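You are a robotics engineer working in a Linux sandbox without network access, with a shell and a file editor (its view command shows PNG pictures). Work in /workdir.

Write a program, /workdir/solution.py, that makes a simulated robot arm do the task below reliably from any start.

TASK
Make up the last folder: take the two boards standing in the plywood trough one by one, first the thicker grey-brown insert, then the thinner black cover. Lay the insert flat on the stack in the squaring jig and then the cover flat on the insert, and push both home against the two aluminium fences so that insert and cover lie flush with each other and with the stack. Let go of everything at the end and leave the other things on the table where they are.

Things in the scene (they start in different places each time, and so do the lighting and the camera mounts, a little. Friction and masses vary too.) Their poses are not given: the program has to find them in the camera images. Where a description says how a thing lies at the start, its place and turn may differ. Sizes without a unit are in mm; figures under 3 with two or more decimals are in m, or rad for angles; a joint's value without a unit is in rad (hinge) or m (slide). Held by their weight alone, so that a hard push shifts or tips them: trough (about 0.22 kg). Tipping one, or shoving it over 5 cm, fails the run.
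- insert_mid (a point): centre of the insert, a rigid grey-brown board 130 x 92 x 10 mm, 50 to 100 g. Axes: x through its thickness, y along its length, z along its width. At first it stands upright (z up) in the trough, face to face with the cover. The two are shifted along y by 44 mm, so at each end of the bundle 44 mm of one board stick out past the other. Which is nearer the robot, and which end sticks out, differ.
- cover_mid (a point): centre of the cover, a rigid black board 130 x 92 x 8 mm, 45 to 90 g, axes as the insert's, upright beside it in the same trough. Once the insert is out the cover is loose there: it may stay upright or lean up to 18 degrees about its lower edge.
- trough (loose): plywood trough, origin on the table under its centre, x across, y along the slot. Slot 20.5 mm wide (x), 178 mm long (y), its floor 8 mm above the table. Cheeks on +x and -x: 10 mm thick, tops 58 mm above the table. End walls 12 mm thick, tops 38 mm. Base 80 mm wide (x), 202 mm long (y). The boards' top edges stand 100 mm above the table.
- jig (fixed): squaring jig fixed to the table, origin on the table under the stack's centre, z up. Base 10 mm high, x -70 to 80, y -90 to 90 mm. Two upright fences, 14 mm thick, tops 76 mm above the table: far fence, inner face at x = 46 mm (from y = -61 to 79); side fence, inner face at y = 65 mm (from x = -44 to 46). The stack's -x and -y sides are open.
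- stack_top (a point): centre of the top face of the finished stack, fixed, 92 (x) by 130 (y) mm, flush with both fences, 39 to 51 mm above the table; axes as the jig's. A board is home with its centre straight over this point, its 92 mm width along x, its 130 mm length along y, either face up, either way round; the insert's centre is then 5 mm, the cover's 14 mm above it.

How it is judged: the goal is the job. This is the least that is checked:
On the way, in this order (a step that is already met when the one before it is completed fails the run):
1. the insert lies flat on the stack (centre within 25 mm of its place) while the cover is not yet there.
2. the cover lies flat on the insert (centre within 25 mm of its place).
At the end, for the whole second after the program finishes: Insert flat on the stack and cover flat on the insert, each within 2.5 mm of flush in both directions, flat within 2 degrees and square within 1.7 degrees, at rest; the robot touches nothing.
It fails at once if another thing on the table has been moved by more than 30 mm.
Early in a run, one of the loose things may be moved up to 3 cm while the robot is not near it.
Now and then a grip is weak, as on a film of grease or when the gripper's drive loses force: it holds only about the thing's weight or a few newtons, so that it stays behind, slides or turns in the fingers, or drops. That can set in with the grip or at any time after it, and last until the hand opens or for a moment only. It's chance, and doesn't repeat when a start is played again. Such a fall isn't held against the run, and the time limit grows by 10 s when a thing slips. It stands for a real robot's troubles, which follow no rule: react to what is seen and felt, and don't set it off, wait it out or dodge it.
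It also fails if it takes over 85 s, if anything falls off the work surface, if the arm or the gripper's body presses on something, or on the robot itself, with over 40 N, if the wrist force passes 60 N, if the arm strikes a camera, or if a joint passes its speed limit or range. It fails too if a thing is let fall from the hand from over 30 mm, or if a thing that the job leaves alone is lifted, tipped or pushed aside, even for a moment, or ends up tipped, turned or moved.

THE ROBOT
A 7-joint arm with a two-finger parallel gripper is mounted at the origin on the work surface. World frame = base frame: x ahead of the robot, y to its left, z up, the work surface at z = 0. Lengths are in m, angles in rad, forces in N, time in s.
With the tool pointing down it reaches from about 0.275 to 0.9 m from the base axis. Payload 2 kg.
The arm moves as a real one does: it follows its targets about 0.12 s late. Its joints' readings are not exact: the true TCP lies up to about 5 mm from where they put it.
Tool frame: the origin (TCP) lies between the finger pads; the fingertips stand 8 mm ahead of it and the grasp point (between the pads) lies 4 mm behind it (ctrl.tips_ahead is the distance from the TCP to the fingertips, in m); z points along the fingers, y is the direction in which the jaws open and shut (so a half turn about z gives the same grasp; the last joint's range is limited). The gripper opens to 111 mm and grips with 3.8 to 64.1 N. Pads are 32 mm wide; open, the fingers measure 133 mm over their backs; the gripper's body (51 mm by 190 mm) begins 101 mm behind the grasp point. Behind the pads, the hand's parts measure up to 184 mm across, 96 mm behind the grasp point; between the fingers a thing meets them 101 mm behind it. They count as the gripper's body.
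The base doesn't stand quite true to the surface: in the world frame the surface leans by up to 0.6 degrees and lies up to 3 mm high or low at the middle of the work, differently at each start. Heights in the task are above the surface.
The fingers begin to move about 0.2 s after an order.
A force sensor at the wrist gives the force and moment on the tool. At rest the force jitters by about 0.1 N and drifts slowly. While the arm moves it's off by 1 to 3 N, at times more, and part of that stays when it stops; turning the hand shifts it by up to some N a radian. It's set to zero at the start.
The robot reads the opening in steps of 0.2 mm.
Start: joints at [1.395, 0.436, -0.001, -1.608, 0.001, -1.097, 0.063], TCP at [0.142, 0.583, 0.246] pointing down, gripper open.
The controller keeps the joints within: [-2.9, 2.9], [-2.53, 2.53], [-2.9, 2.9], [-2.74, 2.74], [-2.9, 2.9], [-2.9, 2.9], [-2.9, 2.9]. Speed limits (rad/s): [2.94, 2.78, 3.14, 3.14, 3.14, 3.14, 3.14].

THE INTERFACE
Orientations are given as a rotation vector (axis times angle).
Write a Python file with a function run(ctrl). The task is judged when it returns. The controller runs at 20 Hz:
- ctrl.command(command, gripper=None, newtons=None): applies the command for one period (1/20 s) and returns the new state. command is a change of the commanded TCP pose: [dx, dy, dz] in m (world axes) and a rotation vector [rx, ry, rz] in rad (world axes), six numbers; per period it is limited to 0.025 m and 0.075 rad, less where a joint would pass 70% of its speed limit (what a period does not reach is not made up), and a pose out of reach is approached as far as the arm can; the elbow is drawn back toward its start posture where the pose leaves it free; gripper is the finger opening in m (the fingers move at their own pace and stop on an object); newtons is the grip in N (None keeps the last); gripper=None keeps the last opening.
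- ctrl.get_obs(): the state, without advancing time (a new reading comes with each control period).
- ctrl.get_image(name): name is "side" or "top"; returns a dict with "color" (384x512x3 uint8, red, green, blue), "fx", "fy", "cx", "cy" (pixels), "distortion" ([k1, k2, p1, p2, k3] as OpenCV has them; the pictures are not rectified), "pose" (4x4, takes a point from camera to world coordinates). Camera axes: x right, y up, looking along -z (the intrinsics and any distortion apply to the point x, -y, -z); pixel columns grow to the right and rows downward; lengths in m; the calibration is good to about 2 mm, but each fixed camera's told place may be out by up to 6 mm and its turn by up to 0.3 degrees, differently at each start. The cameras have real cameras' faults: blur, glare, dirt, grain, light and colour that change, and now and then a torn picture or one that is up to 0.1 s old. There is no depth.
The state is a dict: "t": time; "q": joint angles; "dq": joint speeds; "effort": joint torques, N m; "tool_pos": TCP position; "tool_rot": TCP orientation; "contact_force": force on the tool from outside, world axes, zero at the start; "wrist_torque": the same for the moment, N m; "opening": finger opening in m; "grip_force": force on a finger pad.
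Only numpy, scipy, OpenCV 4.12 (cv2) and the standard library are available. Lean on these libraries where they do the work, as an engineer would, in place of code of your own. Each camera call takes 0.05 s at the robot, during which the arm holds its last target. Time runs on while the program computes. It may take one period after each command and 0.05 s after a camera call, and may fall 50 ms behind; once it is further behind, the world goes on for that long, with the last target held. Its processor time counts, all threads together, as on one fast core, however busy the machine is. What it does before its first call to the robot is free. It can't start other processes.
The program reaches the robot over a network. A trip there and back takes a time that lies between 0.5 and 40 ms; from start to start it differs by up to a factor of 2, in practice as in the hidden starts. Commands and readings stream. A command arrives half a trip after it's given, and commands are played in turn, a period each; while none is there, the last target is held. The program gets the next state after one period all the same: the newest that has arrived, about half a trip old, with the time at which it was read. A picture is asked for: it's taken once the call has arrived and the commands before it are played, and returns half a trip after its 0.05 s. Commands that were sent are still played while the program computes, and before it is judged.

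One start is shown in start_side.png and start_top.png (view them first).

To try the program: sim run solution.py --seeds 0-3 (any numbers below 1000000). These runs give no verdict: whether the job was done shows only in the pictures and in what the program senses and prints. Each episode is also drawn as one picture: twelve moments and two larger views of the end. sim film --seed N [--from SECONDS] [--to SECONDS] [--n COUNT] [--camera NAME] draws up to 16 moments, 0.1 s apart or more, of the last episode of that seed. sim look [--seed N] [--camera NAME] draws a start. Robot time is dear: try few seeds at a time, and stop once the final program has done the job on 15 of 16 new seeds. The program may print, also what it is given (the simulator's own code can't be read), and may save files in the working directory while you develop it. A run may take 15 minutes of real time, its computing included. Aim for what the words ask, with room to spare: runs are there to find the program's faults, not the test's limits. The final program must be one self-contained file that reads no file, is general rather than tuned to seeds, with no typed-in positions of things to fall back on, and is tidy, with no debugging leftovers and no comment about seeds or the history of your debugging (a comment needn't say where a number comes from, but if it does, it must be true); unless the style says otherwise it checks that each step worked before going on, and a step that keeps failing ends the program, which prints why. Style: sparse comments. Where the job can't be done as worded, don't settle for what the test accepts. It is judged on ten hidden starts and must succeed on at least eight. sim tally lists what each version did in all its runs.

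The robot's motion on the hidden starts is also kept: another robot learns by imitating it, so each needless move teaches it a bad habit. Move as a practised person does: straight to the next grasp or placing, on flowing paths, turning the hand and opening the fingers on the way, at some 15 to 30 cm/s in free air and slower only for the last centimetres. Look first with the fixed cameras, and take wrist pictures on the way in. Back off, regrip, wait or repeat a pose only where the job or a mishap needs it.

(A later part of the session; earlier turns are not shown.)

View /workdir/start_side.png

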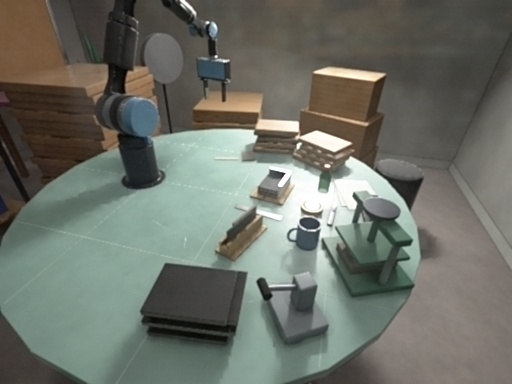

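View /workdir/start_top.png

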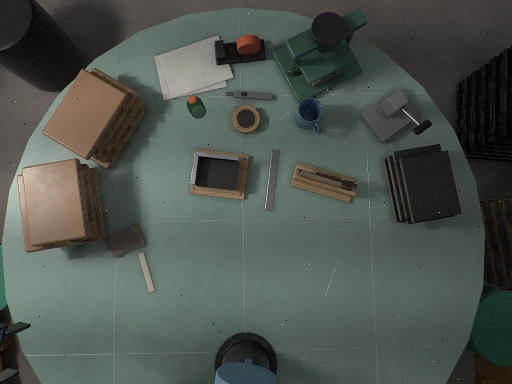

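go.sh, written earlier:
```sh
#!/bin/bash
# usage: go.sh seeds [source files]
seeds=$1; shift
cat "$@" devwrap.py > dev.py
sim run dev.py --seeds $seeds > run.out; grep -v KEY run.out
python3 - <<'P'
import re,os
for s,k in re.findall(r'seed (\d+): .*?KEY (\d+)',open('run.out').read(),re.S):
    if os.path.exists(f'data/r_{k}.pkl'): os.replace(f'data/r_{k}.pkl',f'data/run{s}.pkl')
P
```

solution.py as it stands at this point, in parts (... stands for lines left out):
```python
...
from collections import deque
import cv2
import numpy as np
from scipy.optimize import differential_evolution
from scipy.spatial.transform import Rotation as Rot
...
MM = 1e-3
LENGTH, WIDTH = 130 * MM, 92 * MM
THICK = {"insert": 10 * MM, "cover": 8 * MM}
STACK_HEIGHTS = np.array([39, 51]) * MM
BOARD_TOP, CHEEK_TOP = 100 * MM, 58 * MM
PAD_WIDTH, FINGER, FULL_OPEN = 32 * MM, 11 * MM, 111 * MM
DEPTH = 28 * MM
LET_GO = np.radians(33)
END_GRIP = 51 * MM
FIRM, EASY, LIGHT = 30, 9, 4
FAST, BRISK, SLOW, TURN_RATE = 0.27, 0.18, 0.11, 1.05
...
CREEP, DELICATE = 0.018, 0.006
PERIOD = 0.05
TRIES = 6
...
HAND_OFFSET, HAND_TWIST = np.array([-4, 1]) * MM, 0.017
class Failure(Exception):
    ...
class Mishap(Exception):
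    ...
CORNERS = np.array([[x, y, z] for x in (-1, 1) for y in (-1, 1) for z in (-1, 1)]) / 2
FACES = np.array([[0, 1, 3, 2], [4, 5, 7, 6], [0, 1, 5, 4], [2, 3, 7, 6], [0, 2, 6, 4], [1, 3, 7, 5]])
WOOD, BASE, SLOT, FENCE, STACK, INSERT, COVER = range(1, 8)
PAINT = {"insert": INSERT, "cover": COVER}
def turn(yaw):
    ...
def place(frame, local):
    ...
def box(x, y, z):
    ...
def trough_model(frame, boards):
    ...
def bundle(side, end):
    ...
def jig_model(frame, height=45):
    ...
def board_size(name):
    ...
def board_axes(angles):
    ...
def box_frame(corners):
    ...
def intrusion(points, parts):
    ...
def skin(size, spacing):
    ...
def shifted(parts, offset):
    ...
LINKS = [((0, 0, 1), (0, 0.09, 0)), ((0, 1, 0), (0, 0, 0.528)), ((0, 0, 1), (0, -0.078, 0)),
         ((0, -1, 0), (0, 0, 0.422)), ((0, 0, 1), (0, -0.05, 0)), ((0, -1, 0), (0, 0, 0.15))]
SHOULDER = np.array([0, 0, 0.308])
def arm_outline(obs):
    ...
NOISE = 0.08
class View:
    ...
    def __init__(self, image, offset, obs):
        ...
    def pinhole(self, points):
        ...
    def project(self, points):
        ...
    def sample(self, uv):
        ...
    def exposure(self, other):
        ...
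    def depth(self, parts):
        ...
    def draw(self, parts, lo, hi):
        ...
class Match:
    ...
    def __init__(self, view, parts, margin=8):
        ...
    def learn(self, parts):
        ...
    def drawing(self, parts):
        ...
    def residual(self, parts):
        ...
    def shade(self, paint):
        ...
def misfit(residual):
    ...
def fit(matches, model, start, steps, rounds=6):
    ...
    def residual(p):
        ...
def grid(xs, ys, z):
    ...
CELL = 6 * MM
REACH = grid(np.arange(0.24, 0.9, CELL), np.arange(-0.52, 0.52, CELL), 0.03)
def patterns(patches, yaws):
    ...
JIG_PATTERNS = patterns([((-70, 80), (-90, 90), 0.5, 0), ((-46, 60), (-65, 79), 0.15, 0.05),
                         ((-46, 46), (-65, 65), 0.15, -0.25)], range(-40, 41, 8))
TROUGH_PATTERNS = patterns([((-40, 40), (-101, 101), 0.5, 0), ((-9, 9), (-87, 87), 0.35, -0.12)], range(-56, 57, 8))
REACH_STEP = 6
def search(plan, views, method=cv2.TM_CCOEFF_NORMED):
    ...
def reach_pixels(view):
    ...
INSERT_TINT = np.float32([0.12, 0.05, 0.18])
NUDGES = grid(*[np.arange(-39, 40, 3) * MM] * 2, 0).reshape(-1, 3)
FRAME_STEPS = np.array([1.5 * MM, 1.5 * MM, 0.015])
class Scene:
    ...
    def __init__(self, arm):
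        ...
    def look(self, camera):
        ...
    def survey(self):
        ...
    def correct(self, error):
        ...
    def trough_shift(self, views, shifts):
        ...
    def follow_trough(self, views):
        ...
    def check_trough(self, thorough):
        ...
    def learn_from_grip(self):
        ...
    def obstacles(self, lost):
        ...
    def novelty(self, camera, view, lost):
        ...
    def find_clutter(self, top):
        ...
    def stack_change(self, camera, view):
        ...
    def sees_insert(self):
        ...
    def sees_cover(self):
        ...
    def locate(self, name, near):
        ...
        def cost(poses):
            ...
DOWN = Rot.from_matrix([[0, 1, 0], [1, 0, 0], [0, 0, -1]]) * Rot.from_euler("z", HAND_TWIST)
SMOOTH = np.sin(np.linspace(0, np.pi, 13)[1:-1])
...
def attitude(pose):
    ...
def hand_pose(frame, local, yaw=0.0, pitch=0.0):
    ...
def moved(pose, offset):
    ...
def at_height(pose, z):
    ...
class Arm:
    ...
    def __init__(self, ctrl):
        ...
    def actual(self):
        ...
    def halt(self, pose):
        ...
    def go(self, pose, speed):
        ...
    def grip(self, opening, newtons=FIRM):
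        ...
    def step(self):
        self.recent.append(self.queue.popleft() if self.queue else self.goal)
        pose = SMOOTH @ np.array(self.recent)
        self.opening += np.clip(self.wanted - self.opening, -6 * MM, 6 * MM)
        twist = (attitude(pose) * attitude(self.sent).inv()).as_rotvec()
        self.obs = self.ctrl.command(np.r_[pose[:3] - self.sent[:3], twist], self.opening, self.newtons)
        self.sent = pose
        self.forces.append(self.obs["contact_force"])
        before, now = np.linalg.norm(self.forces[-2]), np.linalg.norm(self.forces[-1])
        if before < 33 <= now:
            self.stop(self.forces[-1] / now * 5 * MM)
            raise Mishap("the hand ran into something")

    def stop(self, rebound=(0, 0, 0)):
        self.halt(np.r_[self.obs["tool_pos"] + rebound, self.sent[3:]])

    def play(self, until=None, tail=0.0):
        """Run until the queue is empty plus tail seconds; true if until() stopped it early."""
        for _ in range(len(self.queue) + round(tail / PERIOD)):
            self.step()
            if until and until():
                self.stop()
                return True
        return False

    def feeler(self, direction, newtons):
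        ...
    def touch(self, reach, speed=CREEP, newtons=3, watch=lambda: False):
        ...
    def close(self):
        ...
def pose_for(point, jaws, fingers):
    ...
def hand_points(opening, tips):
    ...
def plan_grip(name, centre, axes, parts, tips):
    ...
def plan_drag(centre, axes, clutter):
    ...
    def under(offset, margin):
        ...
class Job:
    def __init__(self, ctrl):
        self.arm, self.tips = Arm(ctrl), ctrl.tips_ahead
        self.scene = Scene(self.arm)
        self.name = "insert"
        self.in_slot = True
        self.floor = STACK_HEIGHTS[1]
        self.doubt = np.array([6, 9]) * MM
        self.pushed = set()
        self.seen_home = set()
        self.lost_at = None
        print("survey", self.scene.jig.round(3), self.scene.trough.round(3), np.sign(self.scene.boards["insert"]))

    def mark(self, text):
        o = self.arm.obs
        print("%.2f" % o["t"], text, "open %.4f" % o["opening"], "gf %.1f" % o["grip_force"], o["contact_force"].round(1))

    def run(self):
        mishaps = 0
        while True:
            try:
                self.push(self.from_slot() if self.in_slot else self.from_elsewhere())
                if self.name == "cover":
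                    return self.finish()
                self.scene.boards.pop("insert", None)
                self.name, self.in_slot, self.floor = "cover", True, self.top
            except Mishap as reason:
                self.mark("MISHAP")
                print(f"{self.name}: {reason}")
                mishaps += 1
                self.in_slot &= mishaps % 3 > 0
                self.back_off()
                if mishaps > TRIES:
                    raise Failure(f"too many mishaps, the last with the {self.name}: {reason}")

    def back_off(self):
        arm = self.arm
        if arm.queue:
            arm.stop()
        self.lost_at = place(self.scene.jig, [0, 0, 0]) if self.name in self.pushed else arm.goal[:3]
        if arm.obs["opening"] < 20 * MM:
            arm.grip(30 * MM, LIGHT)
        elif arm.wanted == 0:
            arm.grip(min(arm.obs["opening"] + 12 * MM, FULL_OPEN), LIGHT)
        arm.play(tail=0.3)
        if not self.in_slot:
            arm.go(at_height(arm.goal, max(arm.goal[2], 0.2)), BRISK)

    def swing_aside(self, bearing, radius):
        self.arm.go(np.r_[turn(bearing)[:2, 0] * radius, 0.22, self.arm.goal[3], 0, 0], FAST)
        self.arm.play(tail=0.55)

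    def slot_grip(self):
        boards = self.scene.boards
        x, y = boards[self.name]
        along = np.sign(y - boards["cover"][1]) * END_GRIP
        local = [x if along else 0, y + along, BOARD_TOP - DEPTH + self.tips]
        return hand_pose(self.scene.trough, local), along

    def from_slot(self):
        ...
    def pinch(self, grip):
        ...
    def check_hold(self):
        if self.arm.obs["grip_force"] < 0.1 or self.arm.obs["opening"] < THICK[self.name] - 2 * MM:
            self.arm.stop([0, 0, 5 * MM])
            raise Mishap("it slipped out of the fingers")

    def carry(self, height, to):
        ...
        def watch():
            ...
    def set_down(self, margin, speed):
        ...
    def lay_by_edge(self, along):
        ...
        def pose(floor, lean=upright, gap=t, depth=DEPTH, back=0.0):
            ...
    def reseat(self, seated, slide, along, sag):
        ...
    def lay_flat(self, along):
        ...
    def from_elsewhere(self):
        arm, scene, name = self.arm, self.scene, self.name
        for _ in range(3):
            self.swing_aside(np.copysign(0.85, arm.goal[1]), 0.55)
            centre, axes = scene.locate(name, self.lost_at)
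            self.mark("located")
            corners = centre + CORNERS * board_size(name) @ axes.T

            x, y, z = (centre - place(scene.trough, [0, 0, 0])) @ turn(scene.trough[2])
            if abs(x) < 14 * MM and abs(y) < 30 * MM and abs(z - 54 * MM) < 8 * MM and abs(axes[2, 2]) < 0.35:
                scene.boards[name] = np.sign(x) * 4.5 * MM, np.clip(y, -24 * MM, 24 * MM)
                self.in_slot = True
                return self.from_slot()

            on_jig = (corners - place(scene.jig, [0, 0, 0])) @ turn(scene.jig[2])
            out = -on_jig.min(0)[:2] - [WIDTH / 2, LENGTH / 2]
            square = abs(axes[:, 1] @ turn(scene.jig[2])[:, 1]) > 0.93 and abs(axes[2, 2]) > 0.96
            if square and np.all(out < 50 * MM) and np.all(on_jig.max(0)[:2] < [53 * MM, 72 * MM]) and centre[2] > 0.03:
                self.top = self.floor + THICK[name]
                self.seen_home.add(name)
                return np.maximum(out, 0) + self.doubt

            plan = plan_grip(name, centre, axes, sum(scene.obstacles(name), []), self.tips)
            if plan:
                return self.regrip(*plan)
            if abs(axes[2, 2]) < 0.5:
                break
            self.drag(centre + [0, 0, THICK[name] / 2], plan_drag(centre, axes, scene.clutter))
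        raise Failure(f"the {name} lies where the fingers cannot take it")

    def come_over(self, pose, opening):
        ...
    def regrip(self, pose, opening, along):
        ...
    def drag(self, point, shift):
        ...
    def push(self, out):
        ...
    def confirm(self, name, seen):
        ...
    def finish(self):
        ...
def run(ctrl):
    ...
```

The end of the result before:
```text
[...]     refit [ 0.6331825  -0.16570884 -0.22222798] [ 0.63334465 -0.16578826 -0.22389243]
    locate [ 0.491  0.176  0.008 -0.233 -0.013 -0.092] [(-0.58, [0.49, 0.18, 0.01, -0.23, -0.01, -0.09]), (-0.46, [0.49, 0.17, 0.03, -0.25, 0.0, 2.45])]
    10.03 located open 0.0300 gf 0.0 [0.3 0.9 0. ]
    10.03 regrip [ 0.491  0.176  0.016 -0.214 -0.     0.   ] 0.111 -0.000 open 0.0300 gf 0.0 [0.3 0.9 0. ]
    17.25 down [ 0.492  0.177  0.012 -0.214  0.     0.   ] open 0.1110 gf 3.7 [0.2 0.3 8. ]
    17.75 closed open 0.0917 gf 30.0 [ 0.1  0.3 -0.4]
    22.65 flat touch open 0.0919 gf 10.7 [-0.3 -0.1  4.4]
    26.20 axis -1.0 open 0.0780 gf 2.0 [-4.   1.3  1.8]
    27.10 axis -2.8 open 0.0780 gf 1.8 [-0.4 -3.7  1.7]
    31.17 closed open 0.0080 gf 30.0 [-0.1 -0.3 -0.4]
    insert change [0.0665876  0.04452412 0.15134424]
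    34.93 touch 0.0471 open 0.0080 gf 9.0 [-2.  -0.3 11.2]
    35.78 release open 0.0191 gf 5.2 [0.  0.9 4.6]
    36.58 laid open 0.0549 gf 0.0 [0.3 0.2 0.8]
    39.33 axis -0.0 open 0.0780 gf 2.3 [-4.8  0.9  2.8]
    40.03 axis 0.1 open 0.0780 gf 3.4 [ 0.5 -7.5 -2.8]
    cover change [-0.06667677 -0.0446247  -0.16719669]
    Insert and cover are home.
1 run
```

```bash
cd /workdir; python3 - <<'E'
s=open('solution.py').read()
def rep(a,b):
    global s
    assert s.count(a)==1,(s.count(a),a)
    s=s.replace(a,b)
def between(a,b,new):
    global s
    i=s.index(a);j=s.index(b,i);s=s[:i]+new+s[j:]
rep('''        pose = SMOOTH @ np.array(self.recent)
''','''        change = SMOOTH @ np.array(self.recent) - self.sent
        # The controller drops what exceeds its limits for a period, so stay under them.
        pose = self.sent + change / max(1, np.linalg.norm(change[:3]) / 0.018, np.linalg.norm(change[3:]) / 0.065)
''')
rep('''    def play(self, until''','''    def coast(self):
        self.goal, self.queue = self.recent[-1], deque()

    def settle(self):
        """Come to rest in free air and take up any travel that the controller has dropped."""
        self.play(tail=0.8)
        if np.linalg.norm(self.actual()[:3] - self.sent[:3]) > 4 * MM:
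            self.sent = self.actual()
            self.halt(self.sent)

    def play(self, until''')
between("    def run(self):\n        mishaps","    def slot_grip",'''    def run(self):
        for tries in range(TRIES + 1):
            try:
                if tries:
                    self.back_off()
                if tries < TRIES:
                    return self.work()
            except Mishap as mishap:
                reason = f"{self.name}: {mishap}"
                self.mark("MISHAP")
                print(reason)
                self.slot_tries += 1
                self.in_slot &= self.slot_tries < 3
        raise Failure(f"too many mishaps, the last with the {reason}")

    def work(self):
        while True:
            self.push(self.from_slot() if self.in_slot else self.from_elsewhere())
            if self.name == "cover":
                return self.finish()
            self.scene.boards.pop("insert", None)
            self.name, self.floor, self.in_slot, self.slot_tries = "cover", self.top, True, 0

    def back_off(self):
        arm = self.arm
        arm.coast()
        self.lost_at = place(self.scene.jig, [0, 0, 0]) if self.name in self.pushed else arm.obs["tool_pos"]
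        if arm.wanted == 0:
            arm.grip(np.clip(arm.obs["opening"] + 12 * MM, 30 * MM, FULL_OPEN), LIGHT)
            arm.play(tail=0.3 if arm.obs["grip_force"] > 0.1 or self.in_slot else 0)
        if not self.in_slot:
            arm.go(at_height(arm.goal, max(arm.goal[2], 0.2)), BRISK)

    def swing_aside(self, bearing, radius):
        self.arm.go(np.r_[turn(bearing)[:2, 0] * radius, 0.22, self.arm.goal[3], 0, 0], FAST)
        self.arm.settle()

''')
rep("        self.in_slot = True\n        self.floor","        self.in_slot, self.slot_tries = True, 0\n        self.floor")
rep("                self.in_slot = True\n","                self.in_slot, self.slot_tries = True, 0\n")
rep('''            self.arm.stop([0, 0, 5 * MM])
''','''            if self.in_slot or self.arm.goal[2] < self.arm.obs["tool_pos"][2] - 5 * MM or not self.arm.queue:
                self.arm.stop([0, 0, 5 * MM])
''')
rep("TRIES = 6","TRIES = 7")
open('solution.py','w').write(s)
E
wc solution.py; grep -n "^class\|^def\|    def " solution.py | awk -F: '{printf "%s:%s; ",$1,$2}' | sed 's/  */ /g' | cut -c1-4500;  for s in 14 17; do ./go.sh $s "(1,0.3,2.6,0.4,0.003)" | grep -v -e survey -e "^    shift" -e drawn; done
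```

```text
 1024  5734 47774 solution.py
37:class Failure(Exception); 41:class Mishap(Exception); 53:def turn(yaw); 58:def place(frame, local); 63:def box(x, y, z); 68:def trough_model(frame, boards); 81:def bundle(side, end); 85:def jig_model(frame, height=45); 93:def board_size(name); 97:def board_axes(angles); 102:def box_frame(corners); 108:def intrusion(points, parts); 117:def skin(size, spacing); 130:def shifted(parts, offset); 140:def arm_outline(obs); 161:class View; 164: def __init__(self, image, offset, obs); 174: def pinhole(self, points); 179: def project(self, points); 184: def sample(self, uv); 188: def exposure(self, other); 191: def depth(self, parts); 202: def draw(self, parts, lo, hi); 217:class Match; 220: def __init__(self, view, parts, margin=8); 228: def learn(self, parts); 243: def drawing(self, parts); 248: def residual(self, parts); 251: def shade(self, paint); 255:def misfit(residual); 259:def fit(matches, model, start, steps, rounds=6); 263: def residual(p); 279:def grid(xs, ys, z); 287:def patterns(patches, yaws); 309:def search(plan, views, method=cv2.TM_CCOEFF_NORMED); 317:def reach_pixels(view); 328:class Scene; 331: def __init__(self, arm); 339: def look(self, camera); 343: def survey(self); 380: def correct(self, error); 387: def trough_shift(self, views, shifts); 401: def follow_trough(self, views); 407: def check_trough(self, thorough); 414: def learn_from_grip(self); 423: def obstacles(self, lost); 427: def novelty(self, camera, view, lost); 442: def find_clutter(self, top); 447: def stack_change(self, camera, view); 455: def sees_insert(self); 468: def sees_cover(self); 473: def locate(self, name, near); 481: def cost(poses); 519:def attitude(pose); 524:def hand_pose(frame, local, yaw=0.0, pitch=0.0); 528:def moved(pose, offset); 532:def at_height(pose, z); 536:class Arm; 539: def __init__(self, ctrl); 546: def actual(self); 550: def halt(self, pose); 554: def go(self, pose, speed); 560: def grip(self, opening, newtons=FIRM); 564: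 def step(self); 579: def stop(self, rebound=(0, 0, 0)); 582: def coast(self); 585: def settle(self); 592: def play(self, until=None, tail=0.0); 601: def feeler(self, direction, newtons); 605: def touch(self, reach, speed=CREEP, newtons=3, watch=lambda; 615: def close(self); 624:def pose_for(point, jaws, fingers); 634:def hand_points(opening, tips); 640:def plan_grip(name, centre, axes, parts, tips); 667:def plan_drag(centre, axes, clutter); 669: def under(offset, margin); 680:class Job; 681: def __init__(self, ctrl); 693: def mark(self, text); 697: def run(self); 712: def work(self); 720: def back_off(self); 730: def swing_aside(self, bearing, radius); 734: def slot_grip(self); 741: def from_slot(self); 771: def pinch(self, grip); 781: def check_hold(self); 787: def carry(self, height, to); 790: def watch(); 803: def set_down(self, margin, speed); 808: def lay_by_edge(self, along); 818: def pose(floor, lean=upright, gap=t, depth=DEPTH, back=0.0); 859: def reseat(self, seated, slide, along, sag); 878: def lay_flat(self, along); 893: def from_elsewhere(self); 923: def come_over(self, pose, opening); 930: def regrip(self, pose, opening, along); 946: def drag(self, point, shift); 967: def push(self, out); 1006: def confirm(self, name, seen); 1013: def finish(self); 1020:def run(ctrl); 
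seed 14: ran (43.3 s, 1.3 s of it while the program computed)
  peaks (forces smoothed over 0.04 s; joint_speed as a share of its limit): {'wrist_N': 17.63, 'joint_speed': 0.43}
  printed:
    4.70 closed open 0.0100 gf 29.9 [-0.3  0.1  3.9]
    grip shift -0.004 0.15534067
    FAULT at 6.33 (+1.64)
    6.58 MISHAP open 0.0111 gf 0.1 [0.4 0.3 0.3]
    insert: it slipped out of the fingers
    refit [0.61036271 0.13681611 0.16606111] [0.60722295 0.13959947 0.17291311]
    locate [ 0.509  0.066  0.005  1.765 -0.008  0.04 ] [(-0.71, [0.51, 0.07, 0.0, 1.76, -0.01, 0.04]), (-0.5, [0.51, 0.06, 0.03, 1.8, 0.0, 2.45])]
    8.93 located open 0.0300 gf 0.0 [-0.2  0.5 -0.4]
    8.93 regrip [ 0.509  0.066  0.013 -1.36  -0.     0.   ] 0.111 0.000 open 0.0300 gf 0.0 [-0.2  0.5 -0.4]
    16.47 down [ 0.509  0.066  0.01  -1.36   0.     0.   ] open 0.1110 gf 6.8 [-2.1  2.2 13.6]
    16.97 closed open 0.0917 gf 30.0 [ 0.2 -0.1 -0.4]
    22.72 flat touch open 0.0919 gf 9.0 [-1.6  1.3  9.9]
    26.07 axis -2.9 open 0.0780 gf 1.7 [-3.4 -0.4 -0.1]
    27.17 axis -3.4 open 0.0780 gf 2.2 [ 0.5 -4.7 -2.1]
    31.39 closed open 0.0080 gf 30.0 [-0.1  0.  -0.8]
    insert change [0.07637748 0.0465083  0.14534247]
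    34.57 touch 0.0535 open 0.0080 gf 9.0 [-1.6  0.6  7.5]
    35.42 release open 0.0159 gf 4.7 [0.4 0.5 1.9]
    36.22 laid open 0.0549 gf 0.0 [ 0.3  0.1 -0.2]
    38.97 axis -0.1 open 0.0780 gf 1.6 [-3.5 -0.9  0.9]
    39.77 axis -0.1 open 0.0780 gf 1.9 [ 0.4 -4.  -1.4]
    cover change [-0.08037048 -0.04449287 -0.16641116]
    Insert and cover are home.
1 run
seed 17: ran (40.63 s, 0.88 s of it while the program computed)
  peaks (forces smoothed over 0.04 s; joint_speed as a share of its limit): {'wrist_N': 9.77, 'joint_speed': 0.4}
  printed:
    6.36 closed open 0.0100 gf 30.0 [-0.1  0.5 -0.3]
    grip shift 0.002 0.0068332255
    FAULT at 8.04 (+1.72)
    8.29 MISHAP open 0.0111 gf 0.0 [-0.1 -0.3  0.9]
    insert: it slipped out of the fingers
    refit [ 0.58031143 -0.28277494  0.03017114] [ 0.58005352 -0.28283352  0.03000554]
    locate [ 0.596 -0.075  0.046  0.056 -0.047  1.6  ] [(0.02, [0.6, -0.1, 0.05, -0.26, -0.8, 0.8]), (-0.08, [0.6, -0.08, 0.05, 0.06, -0.05, 1.6])]
    10.69 located open 0.0300 gf 0.0 [-0.  -0.1  0. ]
    10.69 regrip [ 0.597 -0.074  0.072  0.072 -0.03  -0.046] 0.060 -0.000 open 0.0300 gf 0.0 [-0.  -0.1  0. ]
    14.84 closed open 0.0100 gf 30.0 [-0.3  0.3  1.5]
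    17.89 touch 0.0457 open 0.0100 gf 9.0 [0.1 0.9 3.8]
    18.74 release open 0.0163 gf 4.9 [-1.5  0.2  5.3]
    19.54 laid open 0.0549 gf 0.0 [ 0.4 -0.1 -0.1]
    22.74 axis 4.6 open 0.0780 gf 2.5 [-5.   1.2  4.8]
    23.74 axis -3.8 open 0.0780 gf 1.8 [ 0.3 -3.8  1.7]
    28.17 closed open 0.0080 gf 30.0 [ 0.   0.1 -0.4]
    insert change [0.06989355 0.04677396 0.18422872]
    31.75 touch 0.0560 open 0.0080 gf 9.0 [-1.2 -0.3  7.2]
    32.60 release open 0.0133 gf 4.5 [-0.9  0.5  5.3]
    33.40 laid open 0.0549 gf 0.0 [ 0.2 -0.1 -0. ]
    36.20 axis -0.0 open 0.0780 gf 2.6 [-5.1  0.6  3.6]
    37.00 axis 0.1 open 0.0780 gf 2.6 [ 0.1 -5.1 -1.6]
    cover change [-0.06960023 -0.04658336 -0.20638692]
    Insert and cover are home.
1 run
```

```bash
cd /workdir; ./go.sh 26-29 "(2,0.5,2.4,0.4,0.003)" | grep -v -e survey -e "^    shift" -e drawn -e release -e laid -e refit -e "grip shift"; for s in 26 27 28 29; do cp data/run$s.pkl data/cdrop$s.pkl; done
```

```bash
cd /workdir; ./go.sh 4-5 "(1,1.2,2.2,0.05,0.0008)" | grep -v -e survey -e "^    shift" -e drawn -e refit -e "grip shift"
```

```text
seed 26: ran (43.97 s, 0.78 s of it while the program computed)
  peaks (forces smoothed over 0.04 s; joint_speed as a share of its limit): {'wrist_N': 19.6, 'joint_speed': 0.59}
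  printed:
    5.71 closed open 0.0100 gf 29.9 [-0.1  0.3 -0.7]
    9.57 touch 0.0481 open 0.0100 gf 9.0 [-1.  -0.4  7.1]
    14.22 axis 1.8 open 0.0780 gf 1.9 [-3.2  1.9  1.2]
    15.57 axis 1.8 open 0.0780 gf 2.0 [-0.1 -3.9  0.3]
    19.99 closed open 0.0080 gf 30.0 [ 0.5  0.1 -0.5]
    insert change [0.06926164 0.03714339 0.14897758]
    FAULT at 20.87 (+0.92)
    21.12 MISHAP open 0.0094 gf 0.0 [ 0.  -0.2  0.9]
    cover: it slipped out of the fingers
    locate [ 0.575 -0.005  0.005  0.735 -0.029  0.059] [(-0.49, [0.58, -0.0, 0.01, 0.74, -0.03, 0.06]), (-0.36, [0.57, -0.01, 0.03, 0.6, -0.19, 2.45])]
    23.67 located open 0.0300 gf 0.0 [ 0.2 -0.2 -0.1]
    23.67 regrip [ 0.601 -0.033  0.013  0.751 -0.     0.   ] 0.111 -0.038 open 0.0300 gf 0.0 [ 0.2 -0.2 -0.1]
    31.04 down [ 0.601 -0.033  0.008  0.751  0.     0.   ] open 0.1110 gf 5.3 [-1.2  1.9 10.6]
    31.54 closed open 0.0917 gf 30.0 [ 0.  -0.2 -0.8]
    36.19 flat touch open 0.0919 gf 9.5 [-2.7  0.2 13. ]
    39.59 axis 0.0 open 0.0780 gf 2.9 [-5.6  2.   3.3]
    40.39 axis -0.0 open 0.0780 gf 1.8 [ 0.  -3.4  1.8]
    cover change [-0.06771228 -0.04182647 -0.15137225]
    Insert and cover are home.
seed 27: stopped at 85.00 s: out of time (85.0 s, 4.71 s of it while the program computed)
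  peaks (forces smoothed over 0.04 s; joint_speed as a share of its limit): {'wrist_N': 19.45, 'joint_speed': 0.7}
  printed:
    4.55 closed open 0.0100 gf 29.9 [-0.3  0.2 -0.4]
    8.28 touch 0.0441 open 0.0100 gf 9.0 [-1.3  0.6  7.4]
    12.57 axis -4.6 open 0.0780 gf 2.3 [-4.8  0.3  2.6]
    13.97 axis 2.3 open 0.0780 gf 2.4 [-1.1 -4.8 -1.1]
    17.84 closed open 0.0080 gf 30.0 [-0.6  0.4  0.1]
    insert change [0.07577853 0.04432863 0.12889737]
    FAULT at 19.51 (+1.71)
    19.76 MISHAP open 0.0094 gf 0.1 [-0.3 -0.4  0.3]
    cover: it slipped out of the fingers
    locate [ 0.511 -0.08   0.011 -0.106 -0.007 -0.185] [(-0.42, [0.51, -0.08, 0.01, -0.11, -0.01, -0.18]), (-0.38, [0.51, -0.08, 0.04, -0.19, -0.26, 2.45])]
    22.21 located open 0.0300 gf 0.0 [-0.1  0.3  0.3]
    22.21 drag [-0.032 -0.032  0.   ] open 0.0300 gf 0.0 [-0.1  0.3  0.3]
    locate [ 0.485 -0.104  0.039 -0.194 -0.51  -0.256] [(-0.46, [0.48, -0.1, 0.04, -0.19, -0.51, -0.26]), (-0.42, [0.48, -0.1, 0.03, -0.3, -0.18, 2.45])]
    34.81 located open 0.0040 gf 0.0 [0.  0.8 0. ]
    34.81 regrip [ 0.484 -0.1    0.045 -0.052  0.215 -0.528] 0.111 -0.000 open 0.0040 gf 0.0 [0.  0.8 0. ]
    42.28 down [ 0.485 -0.105  0.038 -0.052  0.215 -0.528] open 0.1110 gf 0.0 [-0.1  0.2  0.4]
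    43.53 closed open 0.0004 gf 0.0 [-0.2  0.3  0.4]
    43.53 MISHAP open 0.0004 gf 0.0 [-0.2  0.3  0.4]
    cover: the jaws closed to 0.4 mm
    locate [ 0.486 -0.103  0.04  -0.198 -0.504 -0.268] [(-0.45, [0.49, -0.1, 0.04, -0.2, -0.5, -0.27]), (-0.41, [0.49, -0.1, 0.03, -0.28, -0.19, 2.45])]
    46.28 located open 0.0300 gf 0.0 [-0.2  0.5 -0. ]
    46.28 regrip [ 0.485 -0.099  0.045 -0.051  0.225 -0.523] 0.111 -0.000 open 0.0300 gf 0.0 [-0.2  0.5 -0. ]
    53.73 down [ 0.486 -0.104  0.038 -0.051  0.225 -0.523] open 0.1110 gf 0.0 [-0.6  0.2 -0.1]
    54.98 closed open 0.0004 gf 0.0 [-0.2  0.1  0.3]
    54.98 MISHAP open 0.0004 gf 0.0 [-0.2  0.1  0.3]
    cover: the jaws closed to 0.4 mm
    locate [ 0.485 -0.103  0.039 -0.182 -0.511 -0.253] [(-0.44, [0.49, -0.1, 0.04, -0.18, -0.51, -0.25]), (-0.41, [0.48, -0.1, 0.03, -0.28, -0.19, 2.45])]
    57.93 located open 0.0300 gf 0.0 [ 0.1  0.4 -0. ]
    57.93 regrip [ 0.484 -0.1    0.045 -0.041  0.212 -0.528] 0.111 -0.000 open 0.0300 gf 0.0 [ 0.1  0.4 -0. ]
    64.95 down [ 0.486 -0.104  0.037 -0.041  0.212 -0.528] open 0.1110 gf 0.0 [ 0.   0.3 -0.1]
    66.20 closed open 0.0004 gf 0.0 [0.2 0.3 0.1]
    66.20 MISHAP open 0.0004 gf 0.0 [0.2 0.3 0.1]
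    cover: the jaws closed to 0.4 mm
    locate [ 0.485 -0.103  0.039 -0.196 -0.505 -0.266] [(-0.45, [0.49, -0.1, 0.04, -0.2, -0.51, -0.27]), (-0.41, [0.48, -0.1, 0.03, -0.28, -0.19, 2.45])]
    69.15 located open 0.0300 gf 0.0 [ 0.3  0.3 -0.2]
    69.15 regrip [ 0.484 -0.1    0.045 -0.05   0.224 -0.524] 0.111 -0.000 open 0.0300 gf 0.0 [ 0.3  0.3 -0.2]
    76.28 down [ 0.486 -0.104  0.038 -0.05   0.224 -0.524] open 0.1110 gf 0.0 [-0.2  0.3 -0.1]
    77.53 closed open 0.0004 gf 0.0 [ 0.1  0.1 -0.2]
    77.53 MISHAP open 0.0004 gf 0.0 [ 0.1  0.1 -0.2]
    cover: the jaws closed to 0.4 mm
    locate [ 0.486 -0.103  0.039 -0.186 -0.507 -0.261] [(-0.45, [0.49, -0.1, 0.04, -0.19, -0.51, -0.26]), (-0.41, [0.48, -0.1, 0.03, -0.29, -0.19, 2.45])]
    80.48 located open 0.0300 gf 0.0 [ 0.2  0.8 -0.3]
    80.48 regrip [ 0.484 -0.099  0.045 -0.042  0.219 -0.525] 0.111 -0.000 open 0.0300 gf 0.0 [ 0.2  0.8 -0.3]
seed 28: ran (62.86 s, 4.08 s of it while the program computed)
  peaks (forces smoothed over 0.04 s; joint_speed as a share of its limit): {'wrist_N': 17.76, 'joint_speed': 0.48}
  printed:
    4.78 closed open 0.0100 gf 29.9 [ 0.1  0.  -0.7]
    8.66 touch 0.0414 open 0.0100 gf 9.0 [-1.2  0.4  7.1]
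    13.16 axis -0.9 open 0.0780 gf 2.4 [-5.2 -0.3  1.8]
    14.11 axis -4.8 open 0.0780 gf 2.2 [-0.5 -4.6 -1. ]
    18.02 closed open 0.0080 gf 30.0 [-0.2 -0.1 -0.5]
    insert change [0.07293469 0.04232372 0.13291651]
    FAULT at 18.89 (+0.89)
    19.14 MISHAP open 0.0094 gf 0.0 [0.1 0.5 0.8]
    cover: it slipped out of the fingers
    locate [ 0.533 -0.029  0.009 -0.423 -0.06  -0.058] [(-0.36, [0.53, -0.03, 0.01, -0.42, -0.06, -0.06]), (-0.21, [0.53, -0.02, 0.05, 0.69, -0.27, 0.7])]
    21.59 located open 0.0300 gf 0.0 [ 0.1 -0.   0.7]
    21.59 drag [0.017 0.042 0.   ] open 0.0300 gf 0.0 [ 0.1 -0.   0.7]
    locate [ 0.547  0.011  0.006 -0.486 -0.004 -0.08 ] [(-0.43, [0.55, 0.01, 0.01, -0.49, -0.0, -0.08]), (-0.37, [0.55, 0.01, 0.03, -0.53, -0.06, 2.45])]
    32.71 located open 0.0040 gf 0.0 [-0.1 -0.3  0.1]
    32.71 drag [0.042 0.017 0.   ] open 0.0040 gf 0.0 [-0.1 -0.3  0.1]
    locate [ 0.59   0.025  0.007 -0.801 -0.003 -0.09 ] [(-0.5, [0.59, 0.03, 0.01, -0.8, -0.0, -0.09]), (-0.42, [0.59, 0.02, 0.04, -0.76, 0.12, 2.45])]
    44.48 located open 0.0040 gf 0.0 [0.1 0.  0.1]
    44.48 regrip [ 0.59   0.025  0.014 -0.783 -0.     0.   ] 0.111 -0.000 open 0.0040 gf 0.0 [0.1 0.  0.1]
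    50.93 down [ 0.59   0.026  0.014 -0.783  0.     0.   ] open 0.1110 gf 6.0 [-3.8  1.5 12.5]
    51.43 closed open 0.0919 gf 29.8 [-0.1 -0.3 -0.6]
    55.28 flat touch open 0.0923 gf 12.8 [-1.6  0.4  5.8]
    58.58 axis 0.1 open 0.0780 gf 2.3 [-5.  -0.2  1.6]
    59.33 axis 0.0 open 0.0780 gf 2.4 [-0.5 -4.6 -1. ]
    cover change [-0.07369477 -0.04178178 -0.1401298 ]
    Insert and cover are home.
seed 29: ran (34.57 s, 1.48 s of it while the program computed)
  peaks (forces smoothed over 0.04 s; joint_speed as a share of its limit): {'wrist_N': 9.74, 'joint_speed': 0.3}
  printed:
    6.46 closed open 0.0100 gf 30.0 [-0.1  0.  -0.4]
    10.59 touch 0.0471 open 0.0100 gf 9.0 [-2.3 -1.6 11.7]
    15.24 axis 0.9 open 0.0780 gf 2.3 [-4.4  0.6  2.4]
    16.54 axis 1.1 open 0.0780 gf 3.2 [ 0.4 -6.5 -1.3]
    20.82 closed open 0.0080 gf 30.0 [-0.3  0.3  1.4]
    insert change [0.06935878 0.04223269 0.15634704]
    FAULT at 22.94 (+2.16)
    23.19 MISHAP open 0.0092 gf 0.1 [ 0.6  0.8 -0.3]
    cover: it slipped out of the fingers
    locate [ 0.48   0.114  0.052 -0.057 -0.006 -0.035] [(-0.41, [0.48, 0.11, 0.05, -0.06, -0.01, -0.04]), (-0.31, [0.47, 0.11, 0.06, -0.04, 0.06, 2.45])]
    25.39 located open 0.0300 gf 0.0 [-0.  -0.1 -0.2]
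    30.18 axis 0.1 open 0.0780 gf 2.2 [-4.4  0.6  2.7]
    30.93 axis -0.1 open 0.0780 gf 2.6 [ 0.1 -5.4 -0.6]
    cover change [-0.06826478 -0.04149056 -0.16610795]
    Insert and cover are home.
4 run
cp: cannot stat 'data/run27.pkl': No such file or directory
```

```text
seed 4: ran (32.59 s, 0.25 s of it while the program computed)
  peaks (forces smoothed over 0.04 s; joint_speed as a share of its limit): {'wrist_N': 9.38, 'joint_speed': 0.33}
  printed:
    6.27 closed open 0.0100 gf 30.0 [ 0.5  0.1 -0.8]
    FAULT at 7.49 (+1.25)
    10.04 touch 0.0516 open 0.0100 gf 9.0 [-1.9 -0.3  6.5]
    10.89 release open 0.0163 gf 5.9 [-0.6  0.4  4. ]
    11.69 laid open 0.0549 gf 0.0 [ 0.4  0.2 -0.3]
    14.89 axis 3.7 open 0.0780 gf 2.3 [-4.3  1.7  2.5]
    16.24 axis 2.1 open 0.0780 gf 2.2 [-1.  -3.9 -0.9]
    20.32 closed open 0.0080 gf 30.0 [ 0.1  0.3 -0.4]
    insert change [0.05936716 0.04301025 0.17497593]
    23.71 touch 0.0558 open 0.0080 gf 9.0 [-2.3 -0.5  8.4]
    24.56 release open 0.0169 gf 5.1 [-0.8  1.1  4.3]
    25.36 laid open 0.0549 gf 0.0 [0.3 0.1 0. ]
    28.16 axis -0.0 open 0.0780 gf 2.4 [-5.   1.2  2.9]
    28.96 axis 0.0 open 0.0780 gf 2.7 [-0.7 -5.  -2.1]
    cover change [-0.06214015 -0.04307792 -0.1882934 ]
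    Insert and cover are home.
seed 5: ran (30.84 s, 0.2 s of it while the program computed)
  peaks (forces smoothed over 0.04 s; joint_speed as a share of its limit): {'wrist_N': 9.38, 'joint_speed': 0.28}
  printed:
    4.67 closed open 0.0100 gf 29.9 [ 0.3  0.  -0.5]
    FAULT at 6.54 (+1.90)
    8.94 touch 0.0391 open 0.0100 gf 9.0 [-0.2  0.8  3.3]
    9.79 release open 0.0171 gf 4.7 [ 1.  -0.5  2. ]
    10.59 laid open 0.0549 gf 0.0 [ 0.1 -0.3 -0.4]
    13.64 axis 2.8 open 0.0780 gf 2.4 [-4.2  1.1  3.4]
    14.84 axis -1.7 open 0.0780 gf 1.9 [-0.7 -4.1 -0.2]
    19.07 closed open 0.0080 gf 30.0 [ 0.  -0.3 -0.3]
    insert change [0.06592637 0.04403743 0.15862447]
    22.10 touch 0.0507 open 0.0080 gf 9.0 [-1.2  0.3  6.3]
    22.95 release open 0.0145 gf 5.8 [0.4 0.1 2.1]
    23.75 laid open 0.0549 gf 0.0 [-0.1 -0.7 -0.6]
    26.50 axis -0.1 open 0.0780 gf 2.5 [-4.   1.3  2. ]
    27.30 axis -0.1 open 0.0780 gf 1.9 [-0.9 -3.4 -0.8]
    cover change [-0.07380447 -0.04491715 -0.1575334 ]
    Insert and cover are home.
2 run
```

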